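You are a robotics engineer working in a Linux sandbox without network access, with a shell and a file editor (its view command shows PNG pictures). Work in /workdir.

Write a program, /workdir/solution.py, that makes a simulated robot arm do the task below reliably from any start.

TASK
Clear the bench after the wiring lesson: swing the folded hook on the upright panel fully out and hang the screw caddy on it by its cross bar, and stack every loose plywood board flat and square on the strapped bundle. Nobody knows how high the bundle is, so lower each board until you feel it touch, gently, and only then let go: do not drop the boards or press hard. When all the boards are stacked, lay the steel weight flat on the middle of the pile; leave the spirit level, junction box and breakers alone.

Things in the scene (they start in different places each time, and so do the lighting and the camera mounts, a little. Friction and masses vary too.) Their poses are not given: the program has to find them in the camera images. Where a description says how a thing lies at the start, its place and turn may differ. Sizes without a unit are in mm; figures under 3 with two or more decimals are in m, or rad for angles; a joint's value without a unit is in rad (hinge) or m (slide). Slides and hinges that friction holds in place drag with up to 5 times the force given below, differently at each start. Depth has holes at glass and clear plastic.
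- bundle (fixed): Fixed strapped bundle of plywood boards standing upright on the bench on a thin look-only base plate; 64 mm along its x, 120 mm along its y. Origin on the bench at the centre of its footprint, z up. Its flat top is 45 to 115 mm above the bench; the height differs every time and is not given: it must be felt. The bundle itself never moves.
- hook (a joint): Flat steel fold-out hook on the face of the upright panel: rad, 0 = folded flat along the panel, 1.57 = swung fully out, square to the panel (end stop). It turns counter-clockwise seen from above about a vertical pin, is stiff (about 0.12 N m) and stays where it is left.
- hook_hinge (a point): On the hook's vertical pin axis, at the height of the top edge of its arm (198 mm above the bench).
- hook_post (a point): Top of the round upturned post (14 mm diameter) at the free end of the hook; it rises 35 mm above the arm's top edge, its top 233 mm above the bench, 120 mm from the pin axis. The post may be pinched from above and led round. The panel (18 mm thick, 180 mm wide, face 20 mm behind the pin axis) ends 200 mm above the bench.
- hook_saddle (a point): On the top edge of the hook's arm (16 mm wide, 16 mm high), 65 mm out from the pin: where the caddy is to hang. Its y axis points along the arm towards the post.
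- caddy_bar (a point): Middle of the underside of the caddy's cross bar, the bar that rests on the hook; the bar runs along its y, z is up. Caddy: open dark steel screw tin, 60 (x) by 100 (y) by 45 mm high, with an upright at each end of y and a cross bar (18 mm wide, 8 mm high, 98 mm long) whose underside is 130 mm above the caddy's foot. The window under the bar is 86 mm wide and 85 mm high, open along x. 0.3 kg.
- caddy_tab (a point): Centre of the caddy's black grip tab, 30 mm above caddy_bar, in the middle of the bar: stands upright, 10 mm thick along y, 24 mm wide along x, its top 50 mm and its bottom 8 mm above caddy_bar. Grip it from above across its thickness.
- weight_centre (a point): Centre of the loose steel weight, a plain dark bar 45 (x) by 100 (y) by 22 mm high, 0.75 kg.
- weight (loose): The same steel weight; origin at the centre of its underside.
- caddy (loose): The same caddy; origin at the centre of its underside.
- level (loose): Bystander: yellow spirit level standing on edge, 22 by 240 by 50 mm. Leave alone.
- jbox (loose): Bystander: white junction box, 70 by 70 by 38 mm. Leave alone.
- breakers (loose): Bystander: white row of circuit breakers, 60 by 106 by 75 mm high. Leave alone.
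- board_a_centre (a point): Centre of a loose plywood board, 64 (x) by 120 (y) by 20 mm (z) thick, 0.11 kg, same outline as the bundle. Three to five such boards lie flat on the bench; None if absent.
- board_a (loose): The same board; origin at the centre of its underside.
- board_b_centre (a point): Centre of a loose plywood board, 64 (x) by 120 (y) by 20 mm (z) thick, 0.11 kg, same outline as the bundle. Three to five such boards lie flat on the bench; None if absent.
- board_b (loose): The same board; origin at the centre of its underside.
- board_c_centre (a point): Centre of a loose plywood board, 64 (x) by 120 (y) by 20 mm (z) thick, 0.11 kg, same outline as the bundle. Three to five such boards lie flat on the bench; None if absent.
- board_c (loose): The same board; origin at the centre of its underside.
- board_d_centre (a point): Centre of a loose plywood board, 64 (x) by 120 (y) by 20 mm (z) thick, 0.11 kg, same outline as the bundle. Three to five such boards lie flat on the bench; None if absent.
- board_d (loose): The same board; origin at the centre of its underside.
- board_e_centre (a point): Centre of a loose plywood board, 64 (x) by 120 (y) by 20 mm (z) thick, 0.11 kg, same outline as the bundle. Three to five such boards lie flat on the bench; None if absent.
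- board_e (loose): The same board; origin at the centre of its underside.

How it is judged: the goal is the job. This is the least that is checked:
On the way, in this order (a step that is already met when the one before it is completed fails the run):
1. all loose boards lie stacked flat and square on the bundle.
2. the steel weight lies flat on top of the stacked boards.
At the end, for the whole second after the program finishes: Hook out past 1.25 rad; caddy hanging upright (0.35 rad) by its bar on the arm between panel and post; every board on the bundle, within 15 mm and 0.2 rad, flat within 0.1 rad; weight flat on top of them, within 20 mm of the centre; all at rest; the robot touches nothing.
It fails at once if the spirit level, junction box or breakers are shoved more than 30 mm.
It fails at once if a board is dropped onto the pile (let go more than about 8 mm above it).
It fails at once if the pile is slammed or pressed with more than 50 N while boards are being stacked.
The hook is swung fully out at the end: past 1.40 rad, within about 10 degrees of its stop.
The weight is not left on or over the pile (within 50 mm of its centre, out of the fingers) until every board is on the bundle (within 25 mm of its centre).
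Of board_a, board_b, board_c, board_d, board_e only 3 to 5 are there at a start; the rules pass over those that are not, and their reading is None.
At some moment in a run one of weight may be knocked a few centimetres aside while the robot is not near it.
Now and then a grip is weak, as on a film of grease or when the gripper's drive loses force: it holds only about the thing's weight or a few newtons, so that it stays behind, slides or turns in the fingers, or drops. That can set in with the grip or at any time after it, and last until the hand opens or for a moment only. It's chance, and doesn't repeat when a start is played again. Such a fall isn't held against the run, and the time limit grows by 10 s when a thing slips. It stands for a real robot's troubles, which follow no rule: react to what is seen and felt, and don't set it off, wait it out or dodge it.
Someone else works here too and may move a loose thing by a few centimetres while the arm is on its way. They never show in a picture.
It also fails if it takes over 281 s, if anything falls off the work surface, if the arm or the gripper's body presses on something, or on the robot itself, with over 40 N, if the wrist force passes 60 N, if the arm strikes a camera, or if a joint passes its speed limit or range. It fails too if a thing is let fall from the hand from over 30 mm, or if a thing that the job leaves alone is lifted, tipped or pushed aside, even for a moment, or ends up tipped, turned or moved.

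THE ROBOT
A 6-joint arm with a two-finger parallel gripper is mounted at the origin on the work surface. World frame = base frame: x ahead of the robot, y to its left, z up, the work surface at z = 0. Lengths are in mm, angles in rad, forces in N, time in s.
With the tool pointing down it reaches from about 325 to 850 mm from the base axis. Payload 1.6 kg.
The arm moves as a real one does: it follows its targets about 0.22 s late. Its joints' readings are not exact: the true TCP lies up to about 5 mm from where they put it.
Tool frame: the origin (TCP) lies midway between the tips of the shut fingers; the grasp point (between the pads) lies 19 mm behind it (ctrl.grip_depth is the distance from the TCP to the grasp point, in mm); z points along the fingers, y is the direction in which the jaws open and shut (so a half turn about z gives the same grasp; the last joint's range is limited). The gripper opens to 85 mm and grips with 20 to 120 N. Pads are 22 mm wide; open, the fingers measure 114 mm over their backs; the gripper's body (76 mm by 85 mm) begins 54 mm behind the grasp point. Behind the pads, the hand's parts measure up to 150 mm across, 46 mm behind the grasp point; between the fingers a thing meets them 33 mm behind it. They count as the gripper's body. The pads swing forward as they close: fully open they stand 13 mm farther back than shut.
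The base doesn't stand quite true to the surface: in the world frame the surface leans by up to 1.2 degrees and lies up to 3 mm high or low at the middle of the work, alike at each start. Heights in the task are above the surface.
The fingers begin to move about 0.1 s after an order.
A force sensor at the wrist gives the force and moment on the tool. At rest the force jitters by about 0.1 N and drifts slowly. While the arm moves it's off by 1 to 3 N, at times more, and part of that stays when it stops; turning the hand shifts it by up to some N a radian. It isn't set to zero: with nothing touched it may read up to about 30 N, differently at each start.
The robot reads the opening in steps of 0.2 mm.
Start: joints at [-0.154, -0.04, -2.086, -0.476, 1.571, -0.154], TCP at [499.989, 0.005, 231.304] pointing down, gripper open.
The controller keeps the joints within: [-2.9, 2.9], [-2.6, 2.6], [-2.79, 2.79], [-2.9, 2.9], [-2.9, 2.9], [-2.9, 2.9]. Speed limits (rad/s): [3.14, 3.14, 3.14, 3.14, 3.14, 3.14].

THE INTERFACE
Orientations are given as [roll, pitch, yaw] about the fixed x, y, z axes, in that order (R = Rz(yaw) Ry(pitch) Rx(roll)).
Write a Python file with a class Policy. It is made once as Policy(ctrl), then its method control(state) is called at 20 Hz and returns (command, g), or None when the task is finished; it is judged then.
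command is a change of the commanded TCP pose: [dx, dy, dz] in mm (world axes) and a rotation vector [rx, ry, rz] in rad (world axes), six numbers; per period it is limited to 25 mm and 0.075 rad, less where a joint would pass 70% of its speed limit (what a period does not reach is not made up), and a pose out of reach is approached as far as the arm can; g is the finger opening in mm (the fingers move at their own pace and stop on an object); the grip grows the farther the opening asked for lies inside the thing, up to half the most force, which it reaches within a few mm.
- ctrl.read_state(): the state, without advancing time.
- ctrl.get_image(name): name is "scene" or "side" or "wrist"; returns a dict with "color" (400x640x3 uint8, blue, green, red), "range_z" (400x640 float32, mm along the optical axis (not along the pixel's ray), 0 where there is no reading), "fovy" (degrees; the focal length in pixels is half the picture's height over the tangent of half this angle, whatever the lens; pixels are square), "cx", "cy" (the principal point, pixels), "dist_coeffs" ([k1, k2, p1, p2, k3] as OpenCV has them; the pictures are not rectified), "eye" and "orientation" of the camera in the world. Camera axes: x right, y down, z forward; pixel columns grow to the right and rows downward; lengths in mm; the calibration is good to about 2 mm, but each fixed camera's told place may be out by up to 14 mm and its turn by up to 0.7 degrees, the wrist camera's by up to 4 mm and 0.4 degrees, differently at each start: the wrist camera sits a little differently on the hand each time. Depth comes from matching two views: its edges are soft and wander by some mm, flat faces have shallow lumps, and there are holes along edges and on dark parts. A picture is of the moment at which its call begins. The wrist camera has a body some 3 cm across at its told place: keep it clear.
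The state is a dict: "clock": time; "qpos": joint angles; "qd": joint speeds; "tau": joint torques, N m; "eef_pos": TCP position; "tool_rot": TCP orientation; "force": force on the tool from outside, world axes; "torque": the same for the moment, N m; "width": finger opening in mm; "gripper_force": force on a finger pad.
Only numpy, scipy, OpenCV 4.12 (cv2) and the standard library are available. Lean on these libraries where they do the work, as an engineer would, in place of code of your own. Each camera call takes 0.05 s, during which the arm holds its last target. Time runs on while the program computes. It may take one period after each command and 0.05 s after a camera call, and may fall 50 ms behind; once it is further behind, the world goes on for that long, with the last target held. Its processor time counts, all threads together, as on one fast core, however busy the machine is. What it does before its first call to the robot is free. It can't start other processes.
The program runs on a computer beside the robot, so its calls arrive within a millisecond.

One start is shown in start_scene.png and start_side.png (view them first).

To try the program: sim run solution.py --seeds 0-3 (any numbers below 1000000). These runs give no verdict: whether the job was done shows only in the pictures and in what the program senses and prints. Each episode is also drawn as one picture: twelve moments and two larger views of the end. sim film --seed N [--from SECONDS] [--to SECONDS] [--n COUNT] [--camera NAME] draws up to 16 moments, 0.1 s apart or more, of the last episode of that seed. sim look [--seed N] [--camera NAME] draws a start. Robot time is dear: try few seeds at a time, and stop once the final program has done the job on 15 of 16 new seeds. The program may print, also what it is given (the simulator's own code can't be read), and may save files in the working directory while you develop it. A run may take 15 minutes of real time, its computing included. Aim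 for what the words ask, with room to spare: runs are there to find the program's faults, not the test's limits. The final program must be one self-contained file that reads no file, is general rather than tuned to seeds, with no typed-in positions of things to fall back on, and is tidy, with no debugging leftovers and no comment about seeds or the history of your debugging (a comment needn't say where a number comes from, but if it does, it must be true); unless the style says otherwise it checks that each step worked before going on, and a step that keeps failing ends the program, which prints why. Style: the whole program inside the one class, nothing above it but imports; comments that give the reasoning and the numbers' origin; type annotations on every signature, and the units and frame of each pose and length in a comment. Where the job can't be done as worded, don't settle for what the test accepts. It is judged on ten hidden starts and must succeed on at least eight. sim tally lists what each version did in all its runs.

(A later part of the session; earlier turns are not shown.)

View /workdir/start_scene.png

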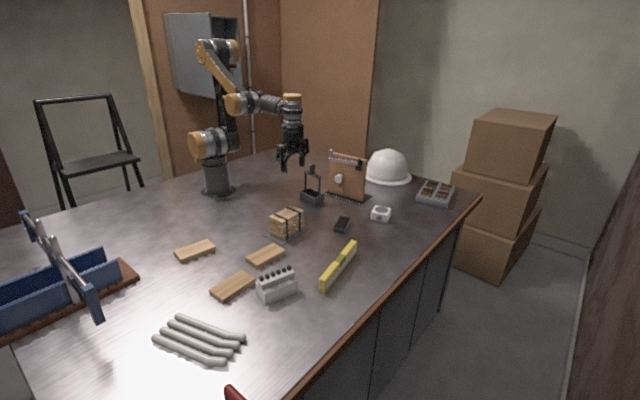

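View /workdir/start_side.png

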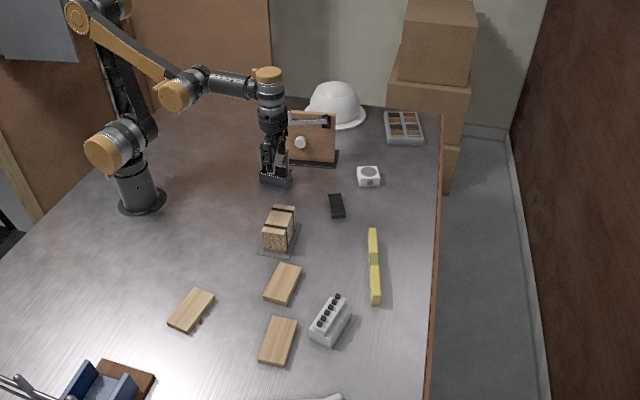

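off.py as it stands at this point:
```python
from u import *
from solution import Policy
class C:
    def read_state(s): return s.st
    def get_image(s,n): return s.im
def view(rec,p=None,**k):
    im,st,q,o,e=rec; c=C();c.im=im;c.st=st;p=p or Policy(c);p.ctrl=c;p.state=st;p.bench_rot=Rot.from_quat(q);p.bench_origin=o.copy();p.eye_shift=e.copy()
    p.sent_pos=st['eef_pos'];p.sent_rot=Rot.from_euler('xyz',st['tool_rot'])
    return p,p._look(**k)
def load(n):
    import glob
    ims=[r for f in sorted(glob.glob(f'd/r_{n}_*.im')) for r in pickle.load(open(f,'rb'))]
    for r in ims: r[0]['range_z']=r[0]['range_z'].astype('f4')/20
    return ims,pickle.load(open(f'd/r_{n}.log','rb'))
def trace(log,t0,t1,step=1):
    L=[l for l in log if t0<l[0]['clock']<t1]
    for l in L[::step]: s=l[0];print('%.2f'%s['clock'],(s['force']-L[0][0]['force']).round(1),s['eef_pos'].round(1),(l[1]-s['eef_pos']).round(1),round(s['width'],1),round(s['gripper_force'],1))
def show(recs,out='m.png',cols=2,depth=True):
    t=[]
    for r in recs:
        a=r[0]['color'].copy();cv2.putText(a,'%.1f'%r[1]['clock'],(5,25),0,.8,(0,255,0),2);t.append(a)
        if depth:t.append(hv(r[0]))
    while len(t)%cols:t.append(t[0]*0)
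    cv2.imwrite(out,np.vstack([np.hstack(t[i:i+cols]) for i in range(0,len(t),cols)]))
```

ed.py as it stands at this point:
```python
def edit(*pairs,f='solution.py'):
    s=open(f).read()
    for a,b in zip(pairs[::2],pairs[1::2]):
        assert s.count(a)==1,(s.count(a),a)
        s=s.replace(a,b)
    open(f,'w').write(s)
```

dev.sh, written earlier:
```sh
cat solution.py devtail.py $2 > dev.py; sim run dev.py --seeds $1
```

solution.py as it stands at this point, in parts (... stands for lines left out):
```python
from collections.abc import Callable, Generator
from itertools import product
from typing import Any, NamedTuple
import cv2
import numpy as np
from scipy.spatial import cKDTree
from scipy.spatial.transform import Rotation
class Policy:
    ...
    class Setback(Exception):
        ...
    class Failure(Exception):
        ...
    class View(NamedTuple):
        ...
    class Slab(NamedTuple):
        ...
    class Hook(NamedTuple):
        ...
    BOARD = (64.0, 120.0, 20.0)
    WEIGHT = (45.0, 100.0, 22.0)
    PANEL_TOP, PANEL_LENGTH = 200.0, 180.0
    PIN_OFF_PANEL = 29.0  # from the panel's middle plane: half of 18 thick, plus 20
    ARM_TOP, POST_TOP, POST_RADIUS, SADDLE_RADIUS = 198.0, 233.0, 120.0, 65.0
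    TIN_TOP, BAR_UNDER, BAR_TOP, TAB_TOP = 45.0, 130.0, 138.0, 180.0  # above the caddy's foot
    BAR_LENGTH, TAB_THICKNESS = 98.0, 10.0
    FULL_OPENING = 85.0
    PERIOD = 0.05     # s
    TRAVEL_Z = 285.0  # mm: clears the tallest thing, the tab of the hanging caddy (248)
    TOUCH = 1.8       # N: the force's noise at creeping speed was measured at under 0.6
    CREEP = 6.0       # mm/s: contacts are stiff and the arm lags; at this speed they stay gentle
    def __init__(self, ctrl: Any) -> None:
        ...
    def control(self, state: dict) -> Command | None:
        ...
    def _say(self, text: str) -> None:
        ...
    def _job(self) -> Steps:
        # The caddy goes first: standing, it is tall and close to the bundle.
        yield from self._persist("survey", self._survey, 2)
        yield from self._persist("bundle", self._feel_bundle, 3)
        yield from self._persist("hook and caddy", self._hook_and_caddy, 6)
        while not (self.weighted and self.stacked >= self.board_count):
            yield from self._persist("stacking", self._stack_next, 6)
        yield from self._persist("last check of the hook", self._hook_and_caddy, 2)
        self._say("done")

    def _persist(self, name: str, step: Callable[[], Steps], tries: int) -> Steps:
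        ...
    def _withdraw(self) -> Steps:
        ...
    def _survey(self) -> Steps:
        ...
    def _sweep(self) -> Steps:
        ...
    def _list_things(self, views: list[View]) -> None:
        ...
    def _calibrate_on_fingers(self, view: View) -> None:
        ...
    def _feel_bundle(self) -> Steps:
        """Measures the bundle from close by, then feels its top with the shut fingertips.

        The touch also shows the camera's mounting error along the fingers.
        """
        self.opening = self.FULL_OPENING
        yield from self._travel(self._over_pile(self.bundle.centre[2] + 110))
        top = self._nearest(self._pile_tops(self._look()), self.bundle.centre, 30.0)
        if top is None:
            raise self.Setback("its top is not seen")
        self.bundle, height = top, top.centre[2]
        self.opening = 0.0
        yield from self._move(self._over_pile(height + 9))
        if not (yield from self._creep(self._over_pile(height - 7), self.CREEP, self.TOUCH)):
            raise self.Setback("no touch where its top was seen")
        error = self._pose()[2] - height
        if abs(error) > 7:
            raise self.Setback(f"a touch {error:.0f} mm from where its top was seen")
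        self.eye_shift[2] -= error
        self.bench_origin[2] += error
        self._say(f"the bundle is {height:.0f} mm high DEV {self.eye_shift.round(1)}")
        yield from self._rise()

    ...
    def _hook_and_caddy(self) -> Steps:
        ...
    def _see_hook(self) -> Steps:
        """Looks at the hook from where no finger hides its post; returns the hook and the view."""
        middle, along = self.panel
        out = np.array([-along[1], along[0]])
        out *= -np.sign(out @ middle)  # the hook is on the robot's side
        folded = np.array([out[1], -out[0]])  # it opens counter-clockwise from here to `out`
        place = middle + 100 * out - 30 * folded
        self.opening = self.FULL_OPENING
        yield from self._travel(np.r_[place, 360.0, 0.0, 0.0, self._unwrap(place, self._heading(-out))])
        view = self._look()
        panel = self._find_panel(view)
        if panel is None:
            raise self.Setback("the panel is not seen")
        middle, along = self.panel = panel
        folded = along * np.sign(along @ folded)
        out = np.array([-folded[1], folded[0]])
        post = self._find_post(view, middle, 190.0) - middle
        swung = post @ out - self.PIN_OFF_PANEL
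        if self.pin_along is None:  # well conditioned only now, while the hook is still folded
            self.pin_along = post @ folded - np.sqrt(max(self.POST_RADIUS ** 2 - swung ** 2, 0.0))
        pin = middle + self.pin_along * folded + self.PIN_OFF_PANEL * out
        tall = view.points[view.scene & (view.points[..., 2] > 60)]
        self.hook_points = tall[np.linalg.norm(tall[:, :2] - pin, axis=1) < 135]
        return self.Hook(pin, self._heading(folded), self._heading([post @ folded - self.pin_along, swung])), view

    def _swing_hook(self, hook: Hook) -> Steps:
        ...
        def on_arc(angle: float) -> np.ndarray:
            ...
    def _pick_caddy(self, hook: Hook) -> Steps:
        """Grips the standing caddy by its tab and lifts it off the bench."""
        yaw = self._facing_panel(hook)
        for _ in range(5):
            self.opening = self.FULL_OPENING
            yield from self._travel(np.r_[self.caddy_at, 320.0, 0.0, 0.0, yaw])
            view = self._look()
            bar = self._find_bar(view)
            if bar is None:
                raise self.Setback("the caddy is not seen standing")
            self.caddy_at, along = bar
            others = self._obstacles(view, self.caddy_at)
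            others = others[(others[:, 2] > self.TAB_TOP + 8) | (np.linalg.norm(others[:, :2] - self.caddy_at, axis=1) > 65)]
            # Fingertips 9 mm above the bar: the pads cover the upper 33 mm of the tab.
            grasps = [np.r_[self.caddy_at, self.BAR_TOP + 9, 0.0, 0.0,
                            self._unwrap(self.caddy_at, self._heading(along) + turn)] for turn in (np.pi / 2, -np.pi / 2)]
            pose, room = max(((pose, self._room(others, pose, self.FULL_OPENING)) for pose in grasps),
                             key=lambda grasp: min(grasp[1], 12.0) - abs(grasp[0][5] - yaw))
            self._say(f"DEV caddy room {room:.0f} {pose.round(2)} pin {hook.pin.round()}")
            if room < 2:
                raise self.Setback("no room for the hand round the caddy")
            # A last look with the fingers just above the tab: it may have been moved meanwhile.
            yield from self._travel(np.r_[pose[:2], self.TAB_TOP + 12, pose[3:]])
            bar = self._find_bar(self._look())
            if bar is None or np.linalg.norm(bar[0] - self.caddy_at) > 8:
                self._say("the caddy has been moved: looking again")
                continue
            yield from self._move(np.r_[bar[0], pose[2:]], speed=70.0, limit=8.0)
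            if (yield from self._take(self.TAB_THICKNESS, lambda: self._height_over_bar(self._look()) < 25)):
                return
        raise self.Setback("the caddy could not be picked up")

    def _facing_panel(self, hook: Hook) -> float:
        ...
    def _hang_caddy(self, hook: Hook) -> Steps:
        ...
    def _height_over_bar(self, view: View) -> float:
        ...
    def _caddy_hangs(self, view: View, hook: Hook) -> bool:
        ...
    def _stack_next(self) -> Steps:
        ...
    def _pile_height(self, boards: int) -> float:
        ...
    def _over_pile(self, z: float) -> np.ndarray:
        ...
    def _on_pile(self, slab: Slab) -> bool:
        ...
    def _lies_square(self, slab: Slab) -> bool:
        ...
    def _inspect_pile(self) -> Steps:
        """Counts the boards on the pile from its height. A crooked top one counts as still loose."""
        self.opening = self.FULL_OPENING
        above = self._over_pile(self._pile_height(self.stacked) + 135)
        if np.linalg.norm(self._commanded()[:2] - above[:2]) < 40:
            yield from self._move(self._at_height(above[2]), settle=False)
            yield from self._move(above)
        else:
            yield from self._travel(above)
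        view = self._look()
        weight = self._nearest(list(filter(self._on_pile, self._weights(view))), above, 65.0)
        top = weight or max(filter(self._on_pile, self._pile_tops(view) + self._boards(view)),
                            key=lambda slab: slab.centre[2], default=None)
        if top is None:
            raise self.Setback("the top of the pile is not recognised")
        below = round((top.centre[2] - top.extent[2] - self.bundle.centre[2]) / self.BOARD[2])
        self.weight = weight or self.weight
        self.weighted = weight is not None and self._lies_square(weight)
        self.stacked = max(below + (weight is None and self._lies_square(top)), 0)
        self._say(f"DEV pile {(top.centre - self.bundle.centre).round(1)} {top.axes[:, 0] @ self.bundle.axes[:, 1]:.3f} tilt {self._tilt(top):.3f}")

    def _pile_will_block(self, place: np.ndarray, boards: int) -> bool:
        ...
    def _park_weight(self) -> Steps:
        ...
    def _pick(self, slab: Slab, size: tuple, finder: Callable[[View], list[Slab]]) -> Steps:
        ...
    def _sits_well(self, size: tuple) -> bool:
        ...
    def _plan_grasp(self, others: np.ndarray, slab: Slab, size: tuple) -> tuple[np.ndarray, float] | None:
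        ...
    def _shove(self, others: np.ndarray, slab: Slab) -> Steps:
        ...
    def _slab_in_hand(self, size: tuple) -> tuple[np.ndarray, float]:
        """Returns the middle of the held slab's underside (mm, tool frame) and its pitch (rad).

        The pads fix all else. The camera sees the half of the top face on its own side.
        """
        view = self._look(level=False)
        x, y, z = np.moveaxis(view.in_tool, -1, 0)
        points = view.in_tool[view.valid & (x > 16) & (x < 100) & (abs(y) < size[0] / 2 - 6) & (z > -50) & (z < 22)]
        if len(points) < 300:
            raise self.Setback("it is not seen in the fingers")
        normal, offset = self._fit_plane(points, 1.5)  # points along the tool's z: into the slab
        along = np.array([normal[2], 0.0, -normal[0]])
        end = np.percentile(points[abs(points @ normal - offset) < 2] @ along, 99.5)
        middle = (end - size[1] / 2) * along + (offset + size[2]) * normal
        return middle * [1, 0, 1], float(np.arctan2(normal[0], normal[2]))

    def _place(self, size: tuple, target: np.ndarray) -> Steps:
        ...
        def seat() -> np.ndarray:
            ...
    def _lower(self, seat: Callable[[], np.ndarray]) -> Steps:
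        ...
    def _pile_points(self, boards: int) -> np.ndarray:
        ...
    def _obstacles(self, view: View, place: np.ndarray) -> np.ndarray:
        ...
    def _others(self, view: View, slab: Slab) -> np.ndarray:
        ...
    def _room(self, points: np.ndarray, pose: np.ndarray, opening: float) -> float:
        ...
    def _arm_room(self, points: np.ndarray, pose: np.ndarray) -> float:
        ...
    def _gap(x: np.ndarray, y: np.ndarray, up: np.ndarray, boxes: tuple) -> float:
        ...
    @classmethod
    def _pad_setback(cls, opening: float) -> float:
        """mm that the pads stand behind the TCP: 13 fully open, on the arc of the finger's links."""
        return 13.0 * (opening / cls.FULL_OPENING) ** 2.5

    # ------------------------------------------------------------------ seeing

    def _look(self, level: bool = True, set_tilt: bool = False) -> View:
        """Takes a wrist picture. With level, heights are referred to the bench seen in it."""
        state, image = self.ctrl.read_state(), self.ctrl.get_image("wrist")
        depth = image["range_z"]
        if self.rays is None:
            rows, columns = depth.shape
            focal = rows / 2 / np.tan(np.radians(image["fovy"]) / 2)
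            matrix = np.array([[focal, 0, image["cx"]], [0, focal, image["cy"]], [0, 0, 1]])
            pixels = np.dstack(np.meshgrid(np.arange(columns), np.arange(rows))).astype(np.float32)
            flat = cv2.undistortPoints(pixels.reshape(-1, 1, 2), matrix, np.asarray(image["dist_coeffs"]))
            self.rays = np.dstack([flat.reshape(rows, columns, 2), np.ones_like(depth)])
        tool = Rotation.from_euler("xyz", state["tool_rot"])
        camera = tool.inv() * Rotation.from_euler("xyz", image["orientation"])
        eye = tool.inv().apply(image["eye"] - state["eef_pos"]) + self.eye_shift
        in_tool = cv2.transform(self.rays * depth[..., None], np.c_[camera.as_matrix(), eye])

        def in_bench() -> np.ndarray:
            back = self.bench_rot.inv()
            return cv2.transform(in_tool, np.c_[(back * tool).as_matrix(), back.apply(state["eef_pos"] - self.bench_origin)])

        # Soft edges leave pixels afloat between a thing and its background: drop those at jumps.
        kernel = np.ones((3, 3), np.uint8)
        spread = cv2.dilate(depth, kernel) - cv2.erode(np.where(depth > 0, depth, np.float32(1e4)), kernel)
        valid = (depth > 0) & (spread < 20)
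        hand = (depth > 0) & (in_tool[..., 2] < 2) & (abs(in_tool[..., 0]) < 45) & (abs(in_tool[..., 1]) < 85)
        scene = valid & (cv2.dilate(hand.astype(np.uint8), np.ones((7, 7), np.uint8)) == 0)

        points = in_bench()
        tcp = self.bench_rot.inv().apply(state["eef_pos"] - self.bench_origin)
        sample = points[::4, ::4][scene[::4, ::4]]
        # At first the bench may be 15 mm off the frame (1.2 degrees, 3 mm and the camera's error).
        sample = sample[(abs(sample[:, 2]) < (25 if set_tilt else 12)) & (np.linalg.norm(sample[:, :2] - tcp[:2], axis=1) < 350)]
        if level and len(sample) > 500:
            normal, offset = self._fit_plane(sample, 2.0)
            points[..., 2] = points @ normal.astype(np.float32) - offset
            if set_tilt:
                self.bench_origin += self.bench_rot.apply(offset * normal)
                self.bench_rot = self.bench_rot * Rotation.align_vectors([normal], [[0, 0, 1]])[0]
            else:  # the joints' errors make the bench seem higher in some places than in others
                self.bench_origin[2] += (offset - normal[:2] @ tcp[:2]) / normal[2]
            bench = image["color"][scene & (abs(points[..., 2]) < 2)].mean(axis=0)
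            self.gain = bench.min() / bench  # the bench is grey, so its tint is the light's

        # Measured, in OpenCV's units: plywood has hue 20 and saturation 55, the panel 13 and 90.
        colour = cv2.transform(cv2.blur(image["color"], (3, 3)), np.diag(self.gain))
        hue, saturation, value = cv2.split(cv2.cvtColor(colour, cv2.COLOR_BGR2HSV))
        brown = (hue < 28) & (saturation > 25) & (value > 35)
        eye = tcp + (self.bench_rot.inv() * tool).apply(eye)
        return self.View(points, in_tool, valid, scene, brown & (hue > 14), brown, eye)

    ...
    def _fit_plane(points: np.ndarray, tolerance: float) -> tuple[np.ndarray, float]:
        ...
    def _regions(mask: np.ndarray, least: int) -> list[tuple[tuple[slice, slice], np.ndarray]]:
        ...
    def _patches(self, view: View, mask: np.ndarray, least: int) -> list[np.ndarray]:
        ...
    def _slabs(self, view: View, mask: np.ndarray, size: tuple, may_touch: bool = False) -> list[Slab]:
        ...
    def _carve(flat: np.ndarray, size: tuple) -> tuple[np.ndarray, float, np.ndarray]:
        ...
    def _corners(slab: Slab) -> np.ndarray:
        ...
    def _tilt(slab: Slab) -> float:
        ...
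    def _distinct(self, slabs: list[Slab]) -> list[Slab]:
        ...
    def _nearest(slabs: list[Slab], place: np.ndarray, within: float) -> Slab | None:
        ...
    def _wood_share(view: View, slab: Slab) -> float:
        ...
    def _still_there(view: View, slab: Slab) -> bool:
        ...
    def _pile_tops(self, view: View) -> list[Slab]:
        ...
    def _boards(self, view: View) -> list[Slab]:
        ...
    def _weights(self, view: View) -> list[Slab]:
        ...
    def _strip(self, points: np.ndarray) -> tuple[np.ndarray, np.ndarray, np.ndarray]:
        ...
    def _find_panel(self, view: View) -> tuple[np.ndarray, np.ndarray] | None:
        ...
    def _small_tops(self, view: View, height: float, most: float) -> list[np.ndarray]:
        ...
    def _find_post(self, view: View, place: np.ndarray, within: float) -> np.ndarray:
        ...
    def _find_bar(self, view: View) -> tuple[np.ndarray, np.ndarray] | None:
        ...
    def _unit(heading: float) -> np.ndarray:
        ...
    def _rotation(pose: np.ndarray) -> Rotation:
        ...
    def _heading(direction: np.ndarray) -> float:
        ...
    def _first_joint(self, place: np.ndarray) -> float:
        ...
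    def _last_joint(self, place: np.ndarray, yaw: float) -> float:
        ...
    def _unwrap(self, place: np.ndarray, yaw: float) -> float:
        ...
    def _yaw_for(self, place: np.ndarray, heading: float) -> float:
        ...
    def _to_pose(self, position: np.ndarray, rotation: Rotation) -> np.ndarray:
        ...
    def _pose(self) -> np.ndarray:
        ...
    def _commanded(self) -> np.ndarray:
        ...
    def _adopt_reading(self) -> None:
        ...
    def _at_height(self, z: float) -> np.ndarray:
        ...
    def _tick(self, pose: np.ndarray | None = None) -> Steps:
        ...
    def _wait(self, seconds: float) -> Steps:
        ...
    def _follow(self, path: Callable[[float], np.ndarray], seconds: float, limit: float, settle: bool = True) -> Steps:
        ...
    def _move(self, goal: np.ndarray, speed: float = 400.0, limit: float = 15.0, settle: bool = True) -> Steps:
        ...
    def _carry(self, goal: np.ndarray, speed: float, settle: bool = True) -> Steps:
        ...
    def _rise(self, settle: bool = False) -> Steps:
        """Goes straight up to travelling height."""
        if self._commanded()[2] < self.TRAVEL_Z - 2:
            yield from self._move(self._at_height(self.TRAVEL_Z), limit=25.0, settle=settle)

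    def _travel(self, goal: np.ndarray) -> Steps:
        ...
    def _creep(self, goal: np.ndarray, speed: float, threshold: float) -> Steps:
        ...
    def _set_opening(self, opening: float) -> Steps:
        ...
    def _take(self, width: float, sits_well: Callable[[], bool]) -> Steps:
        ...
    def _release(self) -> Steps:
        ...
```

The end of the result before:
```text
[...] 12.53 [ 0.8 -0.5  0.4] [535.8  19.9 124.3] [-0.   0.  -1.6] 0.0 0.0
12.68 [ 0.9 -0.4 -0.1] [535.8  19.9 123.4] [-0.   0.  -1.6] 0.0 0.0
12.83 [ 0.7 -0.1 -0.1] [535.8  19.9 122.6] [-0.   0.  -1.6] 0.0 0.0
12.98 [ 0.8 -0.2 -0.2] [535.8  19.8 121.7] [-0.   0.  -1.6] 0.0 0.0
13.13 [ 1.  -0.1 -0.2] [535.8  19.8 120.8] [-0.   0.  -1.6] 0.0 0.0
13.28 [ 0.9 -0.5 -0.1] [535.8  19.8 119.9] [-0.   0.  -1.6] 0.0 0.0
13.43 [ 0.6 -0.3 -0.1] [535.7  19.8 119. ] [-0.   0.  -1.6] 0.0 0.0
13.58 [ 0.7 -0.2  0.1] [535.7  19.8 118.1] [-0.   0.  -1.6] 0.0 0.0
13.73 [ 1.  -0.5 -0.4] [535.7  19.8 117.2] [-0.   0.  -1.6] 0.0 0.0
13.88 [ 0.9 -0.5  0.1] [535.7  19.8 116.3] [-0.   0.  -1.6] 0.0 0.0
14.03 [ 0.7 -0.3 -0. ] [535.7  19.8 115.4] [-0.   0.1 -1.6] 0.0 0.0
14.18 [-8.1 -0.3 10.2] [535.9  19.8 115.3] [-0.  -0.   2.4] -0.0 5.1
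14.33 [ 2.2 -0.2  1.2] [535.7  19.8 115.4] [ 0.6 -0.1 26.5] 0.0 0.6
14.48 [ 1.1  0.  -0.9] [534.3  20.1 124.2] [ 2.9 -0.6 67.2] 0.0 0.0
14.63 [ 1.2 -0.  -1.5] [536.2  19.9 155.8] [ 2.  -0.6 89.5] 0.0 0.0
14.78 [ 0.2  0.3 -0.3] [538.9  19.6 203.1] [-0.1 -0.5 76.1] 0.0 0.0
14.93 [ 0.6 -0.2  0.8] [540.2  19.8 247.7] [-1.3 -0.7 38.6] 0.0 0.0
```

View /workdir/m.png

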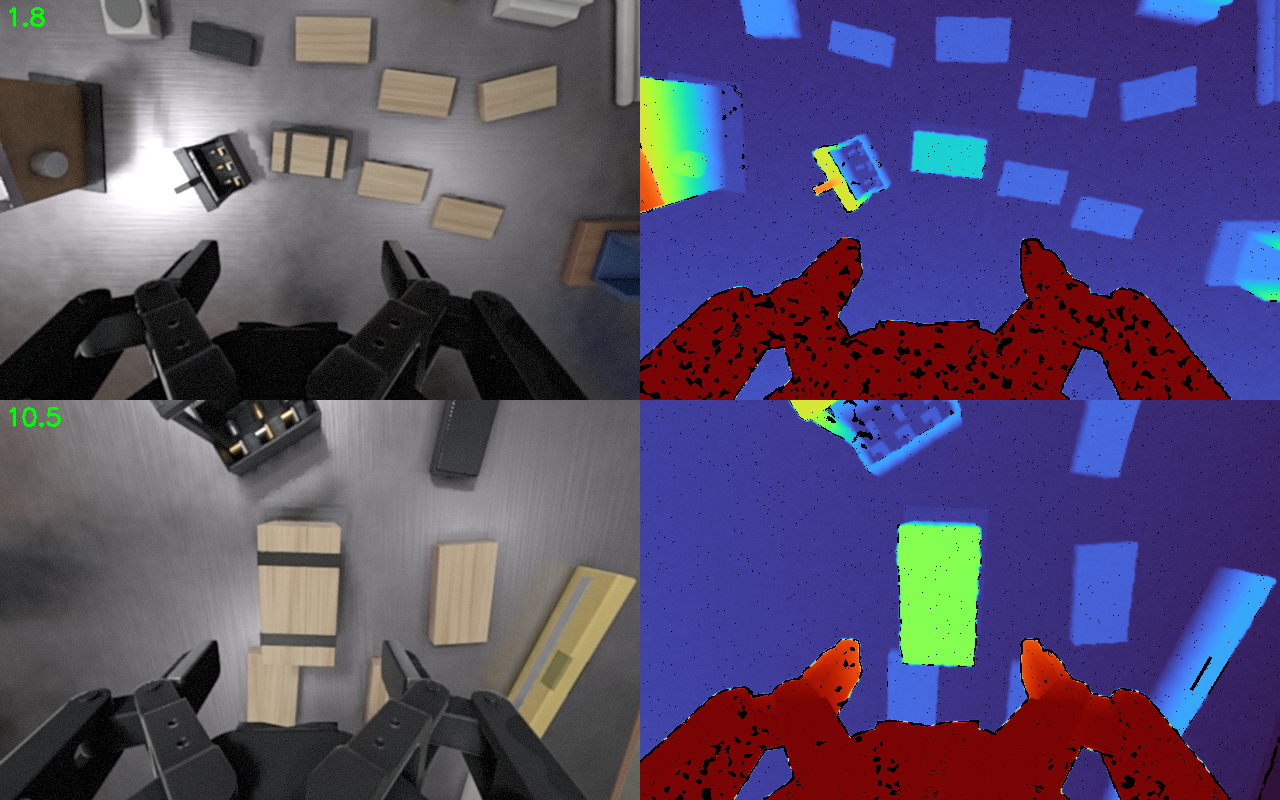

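```bash
cd /workdir; cat > a6.py <<'E'
from off import *
import sys
for n in sys.argv[1:]:
  a,l=load(n);o=[]
  for r in a[:24]:
    p,v=view(r);t=[s for s in p._pile_tops(v) if abs(s.centre[1])<100]
    if t:o.append((round(r[1]['clock'],1),round(float(t[0].centre[2]),1)))
  print(n,o)
E
python3 a6.py 22466996 22467182 22459181; sim film --seed 5 --from 0 --to 14 --n 8 --camera side
```

```text
22466996 [(1.8, 87.1), (3.8, 87.1), (5.7, 87.1), (7.5, 86.9), (10.3, 87.1), (18.9, 87.1), (30.7, 87.0), (47.7, 87.1)]
22467182 [(1.8, 114.0), (3.8, 114.1), (5.7, 113.9), (7.6, 113.9), (10.3, 114.0), (51.3, 114.0), (57.8, 114.0)]
22459181 [(1.8, 63.0), (3.8, 73.5), (5.7, 83.6), (7.5, 93.4), (10.5, 108.6)]
picture: /workdir/pics/part_4_5.png
```

```bash
cd /workdir; python3 - <<'E'
from ed import edit
edit('''        yield from self._persist("bundle", self._feel_bundle, 3)
        yield from self._persist("hook and caddy", self._hook_and_caddy, 6)
''','''        yield from self._persist("hook and caddy", self._hook_and_caddy, 5)
        yield from self._persist("bundle", self._feel_bundle, 4)
''',
'''        yield from self._travel(self._over_pile(self.bundle.centre[2] + 110))
        top = self._nearest(self._pile_tops(self._look()), self.bundle.centre, 30.0)
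        if top is None:
            raise self.Setback("its top is not seen")
        self.bundle, height = top, top.centre[2]
        self.opening = 0.0
        yield from self._move(self._over_pile(height + 9))
        if not (yield from self._creep(self._over_pile(height - 7), self.CREEP, self.TOUCH)):
''','''        yield from self._travel(self._over_pile(self.TRAVEL_Z - 60))
        for _ in range(20):  # a height is trusted only when two looks in a row agree on it
            top = self._nearest(self._pile_tops(self._look()), self.bundle.centre, 30.0)
            if top is None:
                raise self.Setback("its top is not seen")
            steady = abs(top.centre[2] - self.bundle.centre[2]) < 0.6
            self.bundle, height = top, top.centre[2]
            if steady:
                break
            yield from self._wait(1.0)
        self.opening = 0.0
        yield from self._move(self._over_pile(height + 9))
        # Slower than with a board, for the bare fingertips make a stiffer contact.
        if not (yield from self._creep(self._over_pile(height - 7), 0.7 * self.CREEP, self.TOUCH)):
''',
'''        self.weight = weight or self.weight
''','''        self.bundle.centre[2] = top.centre[2] - top.extent[2] - below * self.BOARD[2]
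        self.weight = weight or self.weight
''',
'limit=25.0, settle=settle','limit=40.0, settle=settle',
'view = self._look(level=False)','view = self._look()',
'''def _look(self, level: bool = True, set_tilt: bool = False) -> View:
        """Takes a wrist picture. With level, heights are referred to the bench seen in it."""''',
'''def _look(self, set_tilt: bool = False) -> View:
        """Takes a wrist picture, and shifts (or also tilts) the bench frame onto the bench seen in it."""''',
'if level and len(sample)','if len(sample)',
'''
        def in_bench() -> np.ndarray:
            back = self.bench_rot.inv()
            return cv2.transform(in_tool, np.c_[(back * tool).as_matrix(), back.apply(state["eef_pos"] - self.bench_origin)])
''','''        tool = self.bench_rot.inv() * tool
        tcp = self.bench_rot.inv().apply(state["eef_pos"] - self.bench_origin)
        points = cv2.transform(in_tool, np.c_[tool.as_matrix(), tcp])
''','''        points = in_bench()
        tcp = self.bench_rot.inv().apply(state["eef_pos"] - self.bench_origin)
''','',
'''        eye = tcp + (self.bench_rot.inv() * tool).apply(eye)
''','','brown, eye)','brown, tcp + tool.apply(eye))')
E
cat > inj.py <<'E'

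_B2 = Policy
class Policy(_B2):
    """forces drops: plan[(width, n-th carry)] = distance from the pile (or hook stage) at which to open"""
    PLAN = PLAN_HERE
    def __init__(s,c): super().__init__(c); s.cnt={}; s.was=None; s.until=-1; s.done=set()
    def control(s,st):
        r=super().control(st)
        if r is None: return r
        if s.held and not s.was: s.cnt[s.held]=s.cnt.get(s.held,0)+1
        s.was=s.held
        k=(s.held,s.cnt.get(s.held))
        if k in s.PLAN and k not in s.done:
            p=s._pose(); d=np.linalg.norm(p[:2]-s.bundle.centre[:2])
            if (s.held==10 and p[2]>s.PLAN[k]) or (s.held>10 and d<s.PLAN[k]):
                s.done.add(k); s.until=st['clock']+0.4; s.w=s.held; s.n=3; print('INJECT',k,round(st['clock'],1),round(d))
        if st['clock']<s.until: return r[0], s.w+14
        return r
E
sed 's/PLAN_HERE/{(10,1):255,(64,2):75,(64,4):45,(45,1):30}/' inj.py > i1.py; time sh dev.sh 7-8 i1.py | grep -v "DEV \(grip\|felt\|room\)"
```

```text
seed 7: ran (234.1 s, 1.0 s of it while the program computed)
  peaks (forces smoothed over 0.04 s; joint_speed as a share of its limit): {'wrist_N': 16.58, 'joint_speed': 0.46}; upsets: ['weight knocked at 13.7 s']
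  printed:
       7.6 s  5 boards to stack
      24.7 s  DEV caddy room 99 [387.42 172.34 147.     0.     0.     1.5 ] pin [566. 389.]
    INJECT (10.0, 1) 30.1 194
      30.8 s  hook and caddy: it slipped out of the fingers
      41.5 s  DEV caddy room 98 [400.41 160.69 147.     0.     0.     1.48] pin [567. 389.]
      56.4 s  the hook is out at 1.55 rad and the caddy hangs on it
      63.5 s  the bundle is 66 mm high DEV [-0.   2.   2.6]
      78.1 s  DEV pile [ 0.6  0.6 20. ] 0.018 tilt 0.002
      78.1 s  board 1 lies on the pile
    INJECT (64.0, 2) 87.3 67
      88.0 s  stacking: it slipped out of the fingers
      89.8 s  DEV pile [ 0.4  0.5 20. ] 0.019 tilt 0.002
      99.5 s  stacking: it can be neither gripped nor pushed clear
     101.0 s  DEV pile [ 0.1  0.3 20. ] 0.020 tilt 0.001
     110.7 s  stacking: it can be neither gripped nor pushed clear
     112.3 s  DEV pile [ 0.2  0.5 20. ] 0.019 tilt 0.003
     122.0 s  it cannot be gripped as it lies: pushing it clear DEV [560.  -6.  64.] [ 20. 120.  64.] 0.01 [ 5.724e+02  7.560e+01  3.910e+01  0.000e+00  0.000e+00 -2.000e-01] [562.  10.  39.   0.   0.  -0.]
     135.8 s  it cannot be gripped as it lies: pushing it clear DEV [550. -61.  64.] [ 20. 120.  64.] 0.01 [498.7 -96.3  38.9   0.    0.    1.9] [561. -72.  39.   0.   0.   2.]
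     163.9 s  DEV pile [ 0.6  1.  40. ] -0.009 tilt 0.001
     163.9 s  board 2 lies on the pile
     165.9 s  stacking: it is no longer near where it was seen
     168.0 s  DEV pile [ 0.5  0.7 40. ] -0.012 tilt 0.002
     178.4 s  stacking: it is no longer near where it was seen
     180.6 s  DEV pile [ 0.5  1.3 40. ] -0.015 tilt 0.004
     191.0 s  stacking: it is no longer near where it was seen
     193.2 s  DEV pile [ 0.6  0.8 40. ] -0.017 tilt 0.002
     205.7 s  it has been moved: looking again
     207.3 s  stacking: it is no longer near where it was seen
     209.4 s  DEV pile [ 0.3  0.9 40. ] -0.016 tilt 0.002
     219.8 s  stacking: it is no longer near where it was seen
     222.0 s  DEV pile [ 0.5  1.4 40. ] -0.001 tilt 0.001
     232.4 s  stacking: it is no longer near where it was seen
     232.6 s  giving up: stacking went wrong 6 times
    saved d/r_22488369
seed 8: ran (279.47 s, 1.42 s of it while the program computed)
  peaks (forces smoothed over 0.04 s; joint_speed as a share of its limit): {'wrist_N': 19.04, 'joint_speed': 0.56}; upsets: ['weight knocked at 27.4 s', 'board_a was moved 16 mm at 64.7 s']
  printed:
       7.5 s  5 boards to stack
      24.4 s  DEV caddy room 80 [400.21 186.12 147.     0.     0.     1.32] pin [584. 372.]
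    INJECT (10.0, 1) 29.8 192
      30.5 s  hook and caddy: it slipped out of the fingers
      40.7 s  DEV caddy room 69 [432.42 189.38 147.     0.     0.     1.14] pin [583. 372.]
      55.1 s  the hook is out at 1.57 rad and the caddy hangs on it
      61.7 s  the bundle is 106 mm high DEV [1.  2.3 1.4]
      65.5 s  it has been moved: looking again
      79.8 s  DEV pile [ 0.8  0.  20. ] -0.010 tilt 0.000
      79.8 s  board 1 lies on the pile
    INJECT (64.0, 2) 89.0 65
      89.6 s  stacking: it has slid or turned in the fingers
      91.7 s  DEV pile [ -0.9 -17.9  40. ] -0.052 tilt 0.001
     112.1 s  DEV pile [ 0.7  0.5 40. ] -0.003 tilt 0.003
     112.1 s  board 2 lies on the pile
    INJECT (64.0, 4) 121.5 38
     122.0 s  stacking: it has slid or turned in the fingers
     123.7 s  DEV pile [ 2.8 -5.8 60. ] -0.028 tilt 0.001
     143.9 s  it slipped out of the fingers: taking it anew
     158.2 s  stacking: it has slid or turned in the fingers
     183.2 s  DEV pile [ 2.  -5.5 60. ] -0.018 tilt 0.000
     209.0 s  stacking: it has slid or turned in the fingers
     233.7 s  DEV pile [ 2.1 -5.5 60. ] -0.020 tilt 0.002
     259.5 s  stacking: it has slid or turned in the fingers
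    saved d/r_22492522
seed 7 drawn, picture: /workdir/pics/film_13_7.png
seed 8 drawn, picture: /workdir/pics/film_13_8.png
2 run

real	3m17.257s
user	0m0.026s
sys	0m0.009s
```

```bash
cd /workdir; python3 -c "
from off import *
a,l=load('22488369');T=lambda a,t:min(a,key=lambda r:abs(r[1]['clock']-t))
show([T(a,t) for t in (89.8,95,99.5,122,135.8,146,165.9,176,178.4)],cols=3,depth=False)
b,l=load('22492522');print([round(r[1]['clock'],1) for r in b if 150<r[1]['clock']<210])
show([T(b,t) for t in (89.6,156,158.2)],'m2.png');trace(l,155,183,10)
"
```

View /workdir/m.png

View /workdir/m2.png

```text
[151.2, 152.5, 154.3, 157.2, 158.2, 183.2, 185.3, 187.2, 189.2, 189.7, 191.7, 193.6, 196.7, 198.5, 199.6, 202.2, 203.6, 205.1, 208.0, 209.0]
155.04 [0. 0. 0.] [471.5 176.6 189.7] [ -0.3  -0.1 -13.4] 43.5 66.5
155.54 [-0.   0.1 -0.2] [471.  176.6 156.1] [ -0.7  -0.1 -27.3] 43.5 66.5
156.04 [ 0.1 -0.  -0.7] [470.2 176.5 101.1] [ -0.9  -0.1 -30. ] 43.5 66.5
156.54 [-0.1  0.  -0.3] [469.1 176.4  49.6] [ -0.5  -0.1 -18.3] 43.5 66.5
157.04 [-0.3  0.2 -0.3] [468.5 176.4  24.4] [-0.1 -0.  -3.1] 43.5 66.5
157.59 [-0.1 -0.2  0.1] [468.5 176.4  21. ] [-0.1  0.  -3.5] 43.5 66.5
158.09 [0.  0.1 0. ] [468.  176.9  12.4] [ 0.2 -0.4 -2.3] 43.5 66.5
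158.64 [-0.1  0.3 -0.4] [468.1 176.5  10.2] [0.2 0.  6.7] 43.5 66.5
159.14 [-0.3 -0.3 -0.9] [468.  176.4  34.2] [ 1.1  0.2 29.2] 43.5 66.5
159.64 [-0.7  0.1 -0.4] [468.8 175.6  95.6] [ 1.6  1.  39.4] 43.5 66.5
160.14 [-0.5 -0.3 -0.6] [469.9 175.6 161.2] [ 1.4  1.  24.4] 43.5 66.6
160.64 [-0.2  0.2  0.3] [471.2 176.4 192.4] [0.3 0.2 2.7] 43.5 66.6
161.14 [-0.3 -0.1 -0.3] [472.  176.6 195.6] [ 4.3  0.  -0.6] 43.5 66.6
161.64 [-0.3 -0.4  0.4] [489.4 176.6 195. ] [22.4 -0.1 -0.8] 43.5 66.6
162.14 [-0.9 -0.   0.6] [541.3 176.6 193.7] [36.8 -0.1 -1.2] 43.5 66.6
162.64 [-0.6  0.1 -0.2] [612.3 176.5 191.8] [35.4 -0.1 -1.1] 43.5 66.6
163.14 [ 0.2  0.5 -0.2] [671.5 176.2 189.9] [19.2  0.1 -0.3] 43.5 66.6
163.64 [-0.2  0.1 -0.2] [697.2 175.7 189.5] [ 2.3  0.6 -0.1] 43.5 66.6
164.14 [-0.3 -0.1 -0.1] [699.5 175.9 189.3] [-0.1  0.4 -2.3] 43.5 66.6
164.64 [ 0.1 -0.1  0.2] [699.7 176.2 184.6] [-0.3  0.  -3.6] 43.5 66.6
165.14 [-0.2 -0.2 -0.2] [699.3 176.3 178.3] [-0.1  0.  -3.2] 43.5 66.6
165.64 [ 0.1 -0.3  0. ] [699.2 176.3 172.3] [-0.1  0.  -3.2] 43.5 66.6
166.14 [-0.2 -0.   0.4] [699.1 176.2 166.3] [-0.1  0.  -3.2] 43.5 66.6
166.64 [-0.   0.   0.3] [699.  176.2 160.3] [-0.1  0.  -3.2] 43.5 66.6
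167.14 [-0.2 -0.1 -0.4] [698.9 176.2 154.3] [-0.1  0.  -3.2] 43.5 66.6
167.64 [ 0.1 -0.1 -0.3] [698.8 176.2 148.3] [-0.1  0.  -3.2] 43.5 66.6
168.14 [ 0.2 -0.3 -0.5] [698.7 176.3 142.3] [-0.  -0.  -3.2] 43.5 66.6
168.64 [ 0.1  0.1 -0.1] [698.6 176.3 136.3] [-0.  -0.1 -3.2] 43.5 66.6
169.14 [ 0.  -0.4  0.1] [698.5 176.3 130.4] [-0.  -0.1 -3.2] 43.5 66.6
169.64 [-0.4 -0.2  0. ] [698.4 176.3 124.4] [-0.  -0.1 -3.2] 43.5 66.6
170.14 [ 0.2  0.1 -0. ] [698.3 176.3 118.4] [-0.  -0.1 -3.2] 43.5 66.6
170.64 [-0.1  0.  -0. ] [698.2 176.3 112.4] [-0.  -0.1 -3.2] 43.5 66.6
171.14 [ 0.  -0.  -0.4] [698.  176.3 106.4] [-0.  -0.1 -3.2] 43.5 66.6
171.64 [-0.3  0.3 -0.3] [697.9 176.3 100.4] [-0.  -0.1 -3.2] 43.5 66.6
172.14 [-0.1  0.1 -0.1] [697.8 176.2  94.4] [-0.  -0.1 -3.2] 43.5 66.6
172.64 [-0.2  0.1 -0.1] [697.7 176.2  88.5] [-0.  -0.  -3.2] 43.5 66.6
173.14 [-0.2 -0.2 -0.2] [697.6 176.2  82.5] [-0.  -0.1 -3.2] 43.5 66.6
173.64 [-0.1 -0.1  0. ] [697.5 176.3  76.5] [-0.  -0.1 -3.2] 43.5 66.6
174.14 [-0.1  0.   0. ] [697.4 176.2  70.5] [-0.  -0.1 -3.2] 43.5 66.6
174.64 [-0.1 -0.3  0. ] [697.3 176.2  64.5] [-0.  -0.1 -3.2] 43.5 66.6
175.14 [0.  0.1 0.2] [697.2 176.2  58.5] [-0.  -0.1 -3.2] 43.5 66.6
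175.64 [-0.1  0.3 -0. ] [697.1 176.2  52.6] [-0.1 -0.  -3.2] 43.5 66.6
176.14 [-0.2  0.1 -0.2] [697.  176.2  46.6] [-0.1 -0.  -3.2] 43.5 66.6
176.64 [-0.5 -0.5 -0.2] [696.9 176.2  40.6] [-0.1 -0.  -3.2] 43.5 66.6
177.14 [-0.2 -0.4  0. ] [696.8 176.2  34.6] [-0.1 -0.  -3.2] 43.5 66.6
177.64 [-0.   0.  -0.4] [696.7 176.1  28.6] [-0.1 -0.  -3.2] 43.5 66.6
178.14 [-0.  -0.2 -0.2] [696.6 176.1  22.6] [-0.1 -0.  -3.2] 43.5 66.6
178.64 [ 0.1 -0.1 -0.1] [696.5 176.1  16.6] [-0.1 -0.  -3.2] 43.5 66.6
179.14 [ 0.4 -0.3 -0. ] [696.4 176.1  10.7] [-0.1  0.  -3.2] 43.5 66.6
179.64 [-0.3 -0.2 -0.1] [696.2 176.1   4.6] [ 0.   0.  -3.1] 43.5 66.6
180.14 [-0.2 -0.1  5.8] [696.6 176.2   3.4] [-0.2 -0.   0.5] 68.6 0.0
180.64 [-0.2 -0.6  5.2] [696.2 176.   13.2] [ 1.3  0.2 49.3] 68.6 0.0
181.14 [-0.3 -0.3  6.6] [700.4 176.3 147.2] [ 0.1  0.1 91.9] 68.6 0.0
181.64 [-0.1 -0.3  6.9] [701.3 177.5 273.5] [-0.8 -1.8  9.9] 68.6 0.0
182.14 [0.5 0.4 6.5] [671.9 154.8 286.6] [-64.9 -47.9   5.3] 85.1 0.0
182.64 [-0.6 -0.2  5.2] [539.7  53.9 301.5] [-52.5 -35.2   1.3] 85.1 0.0
```

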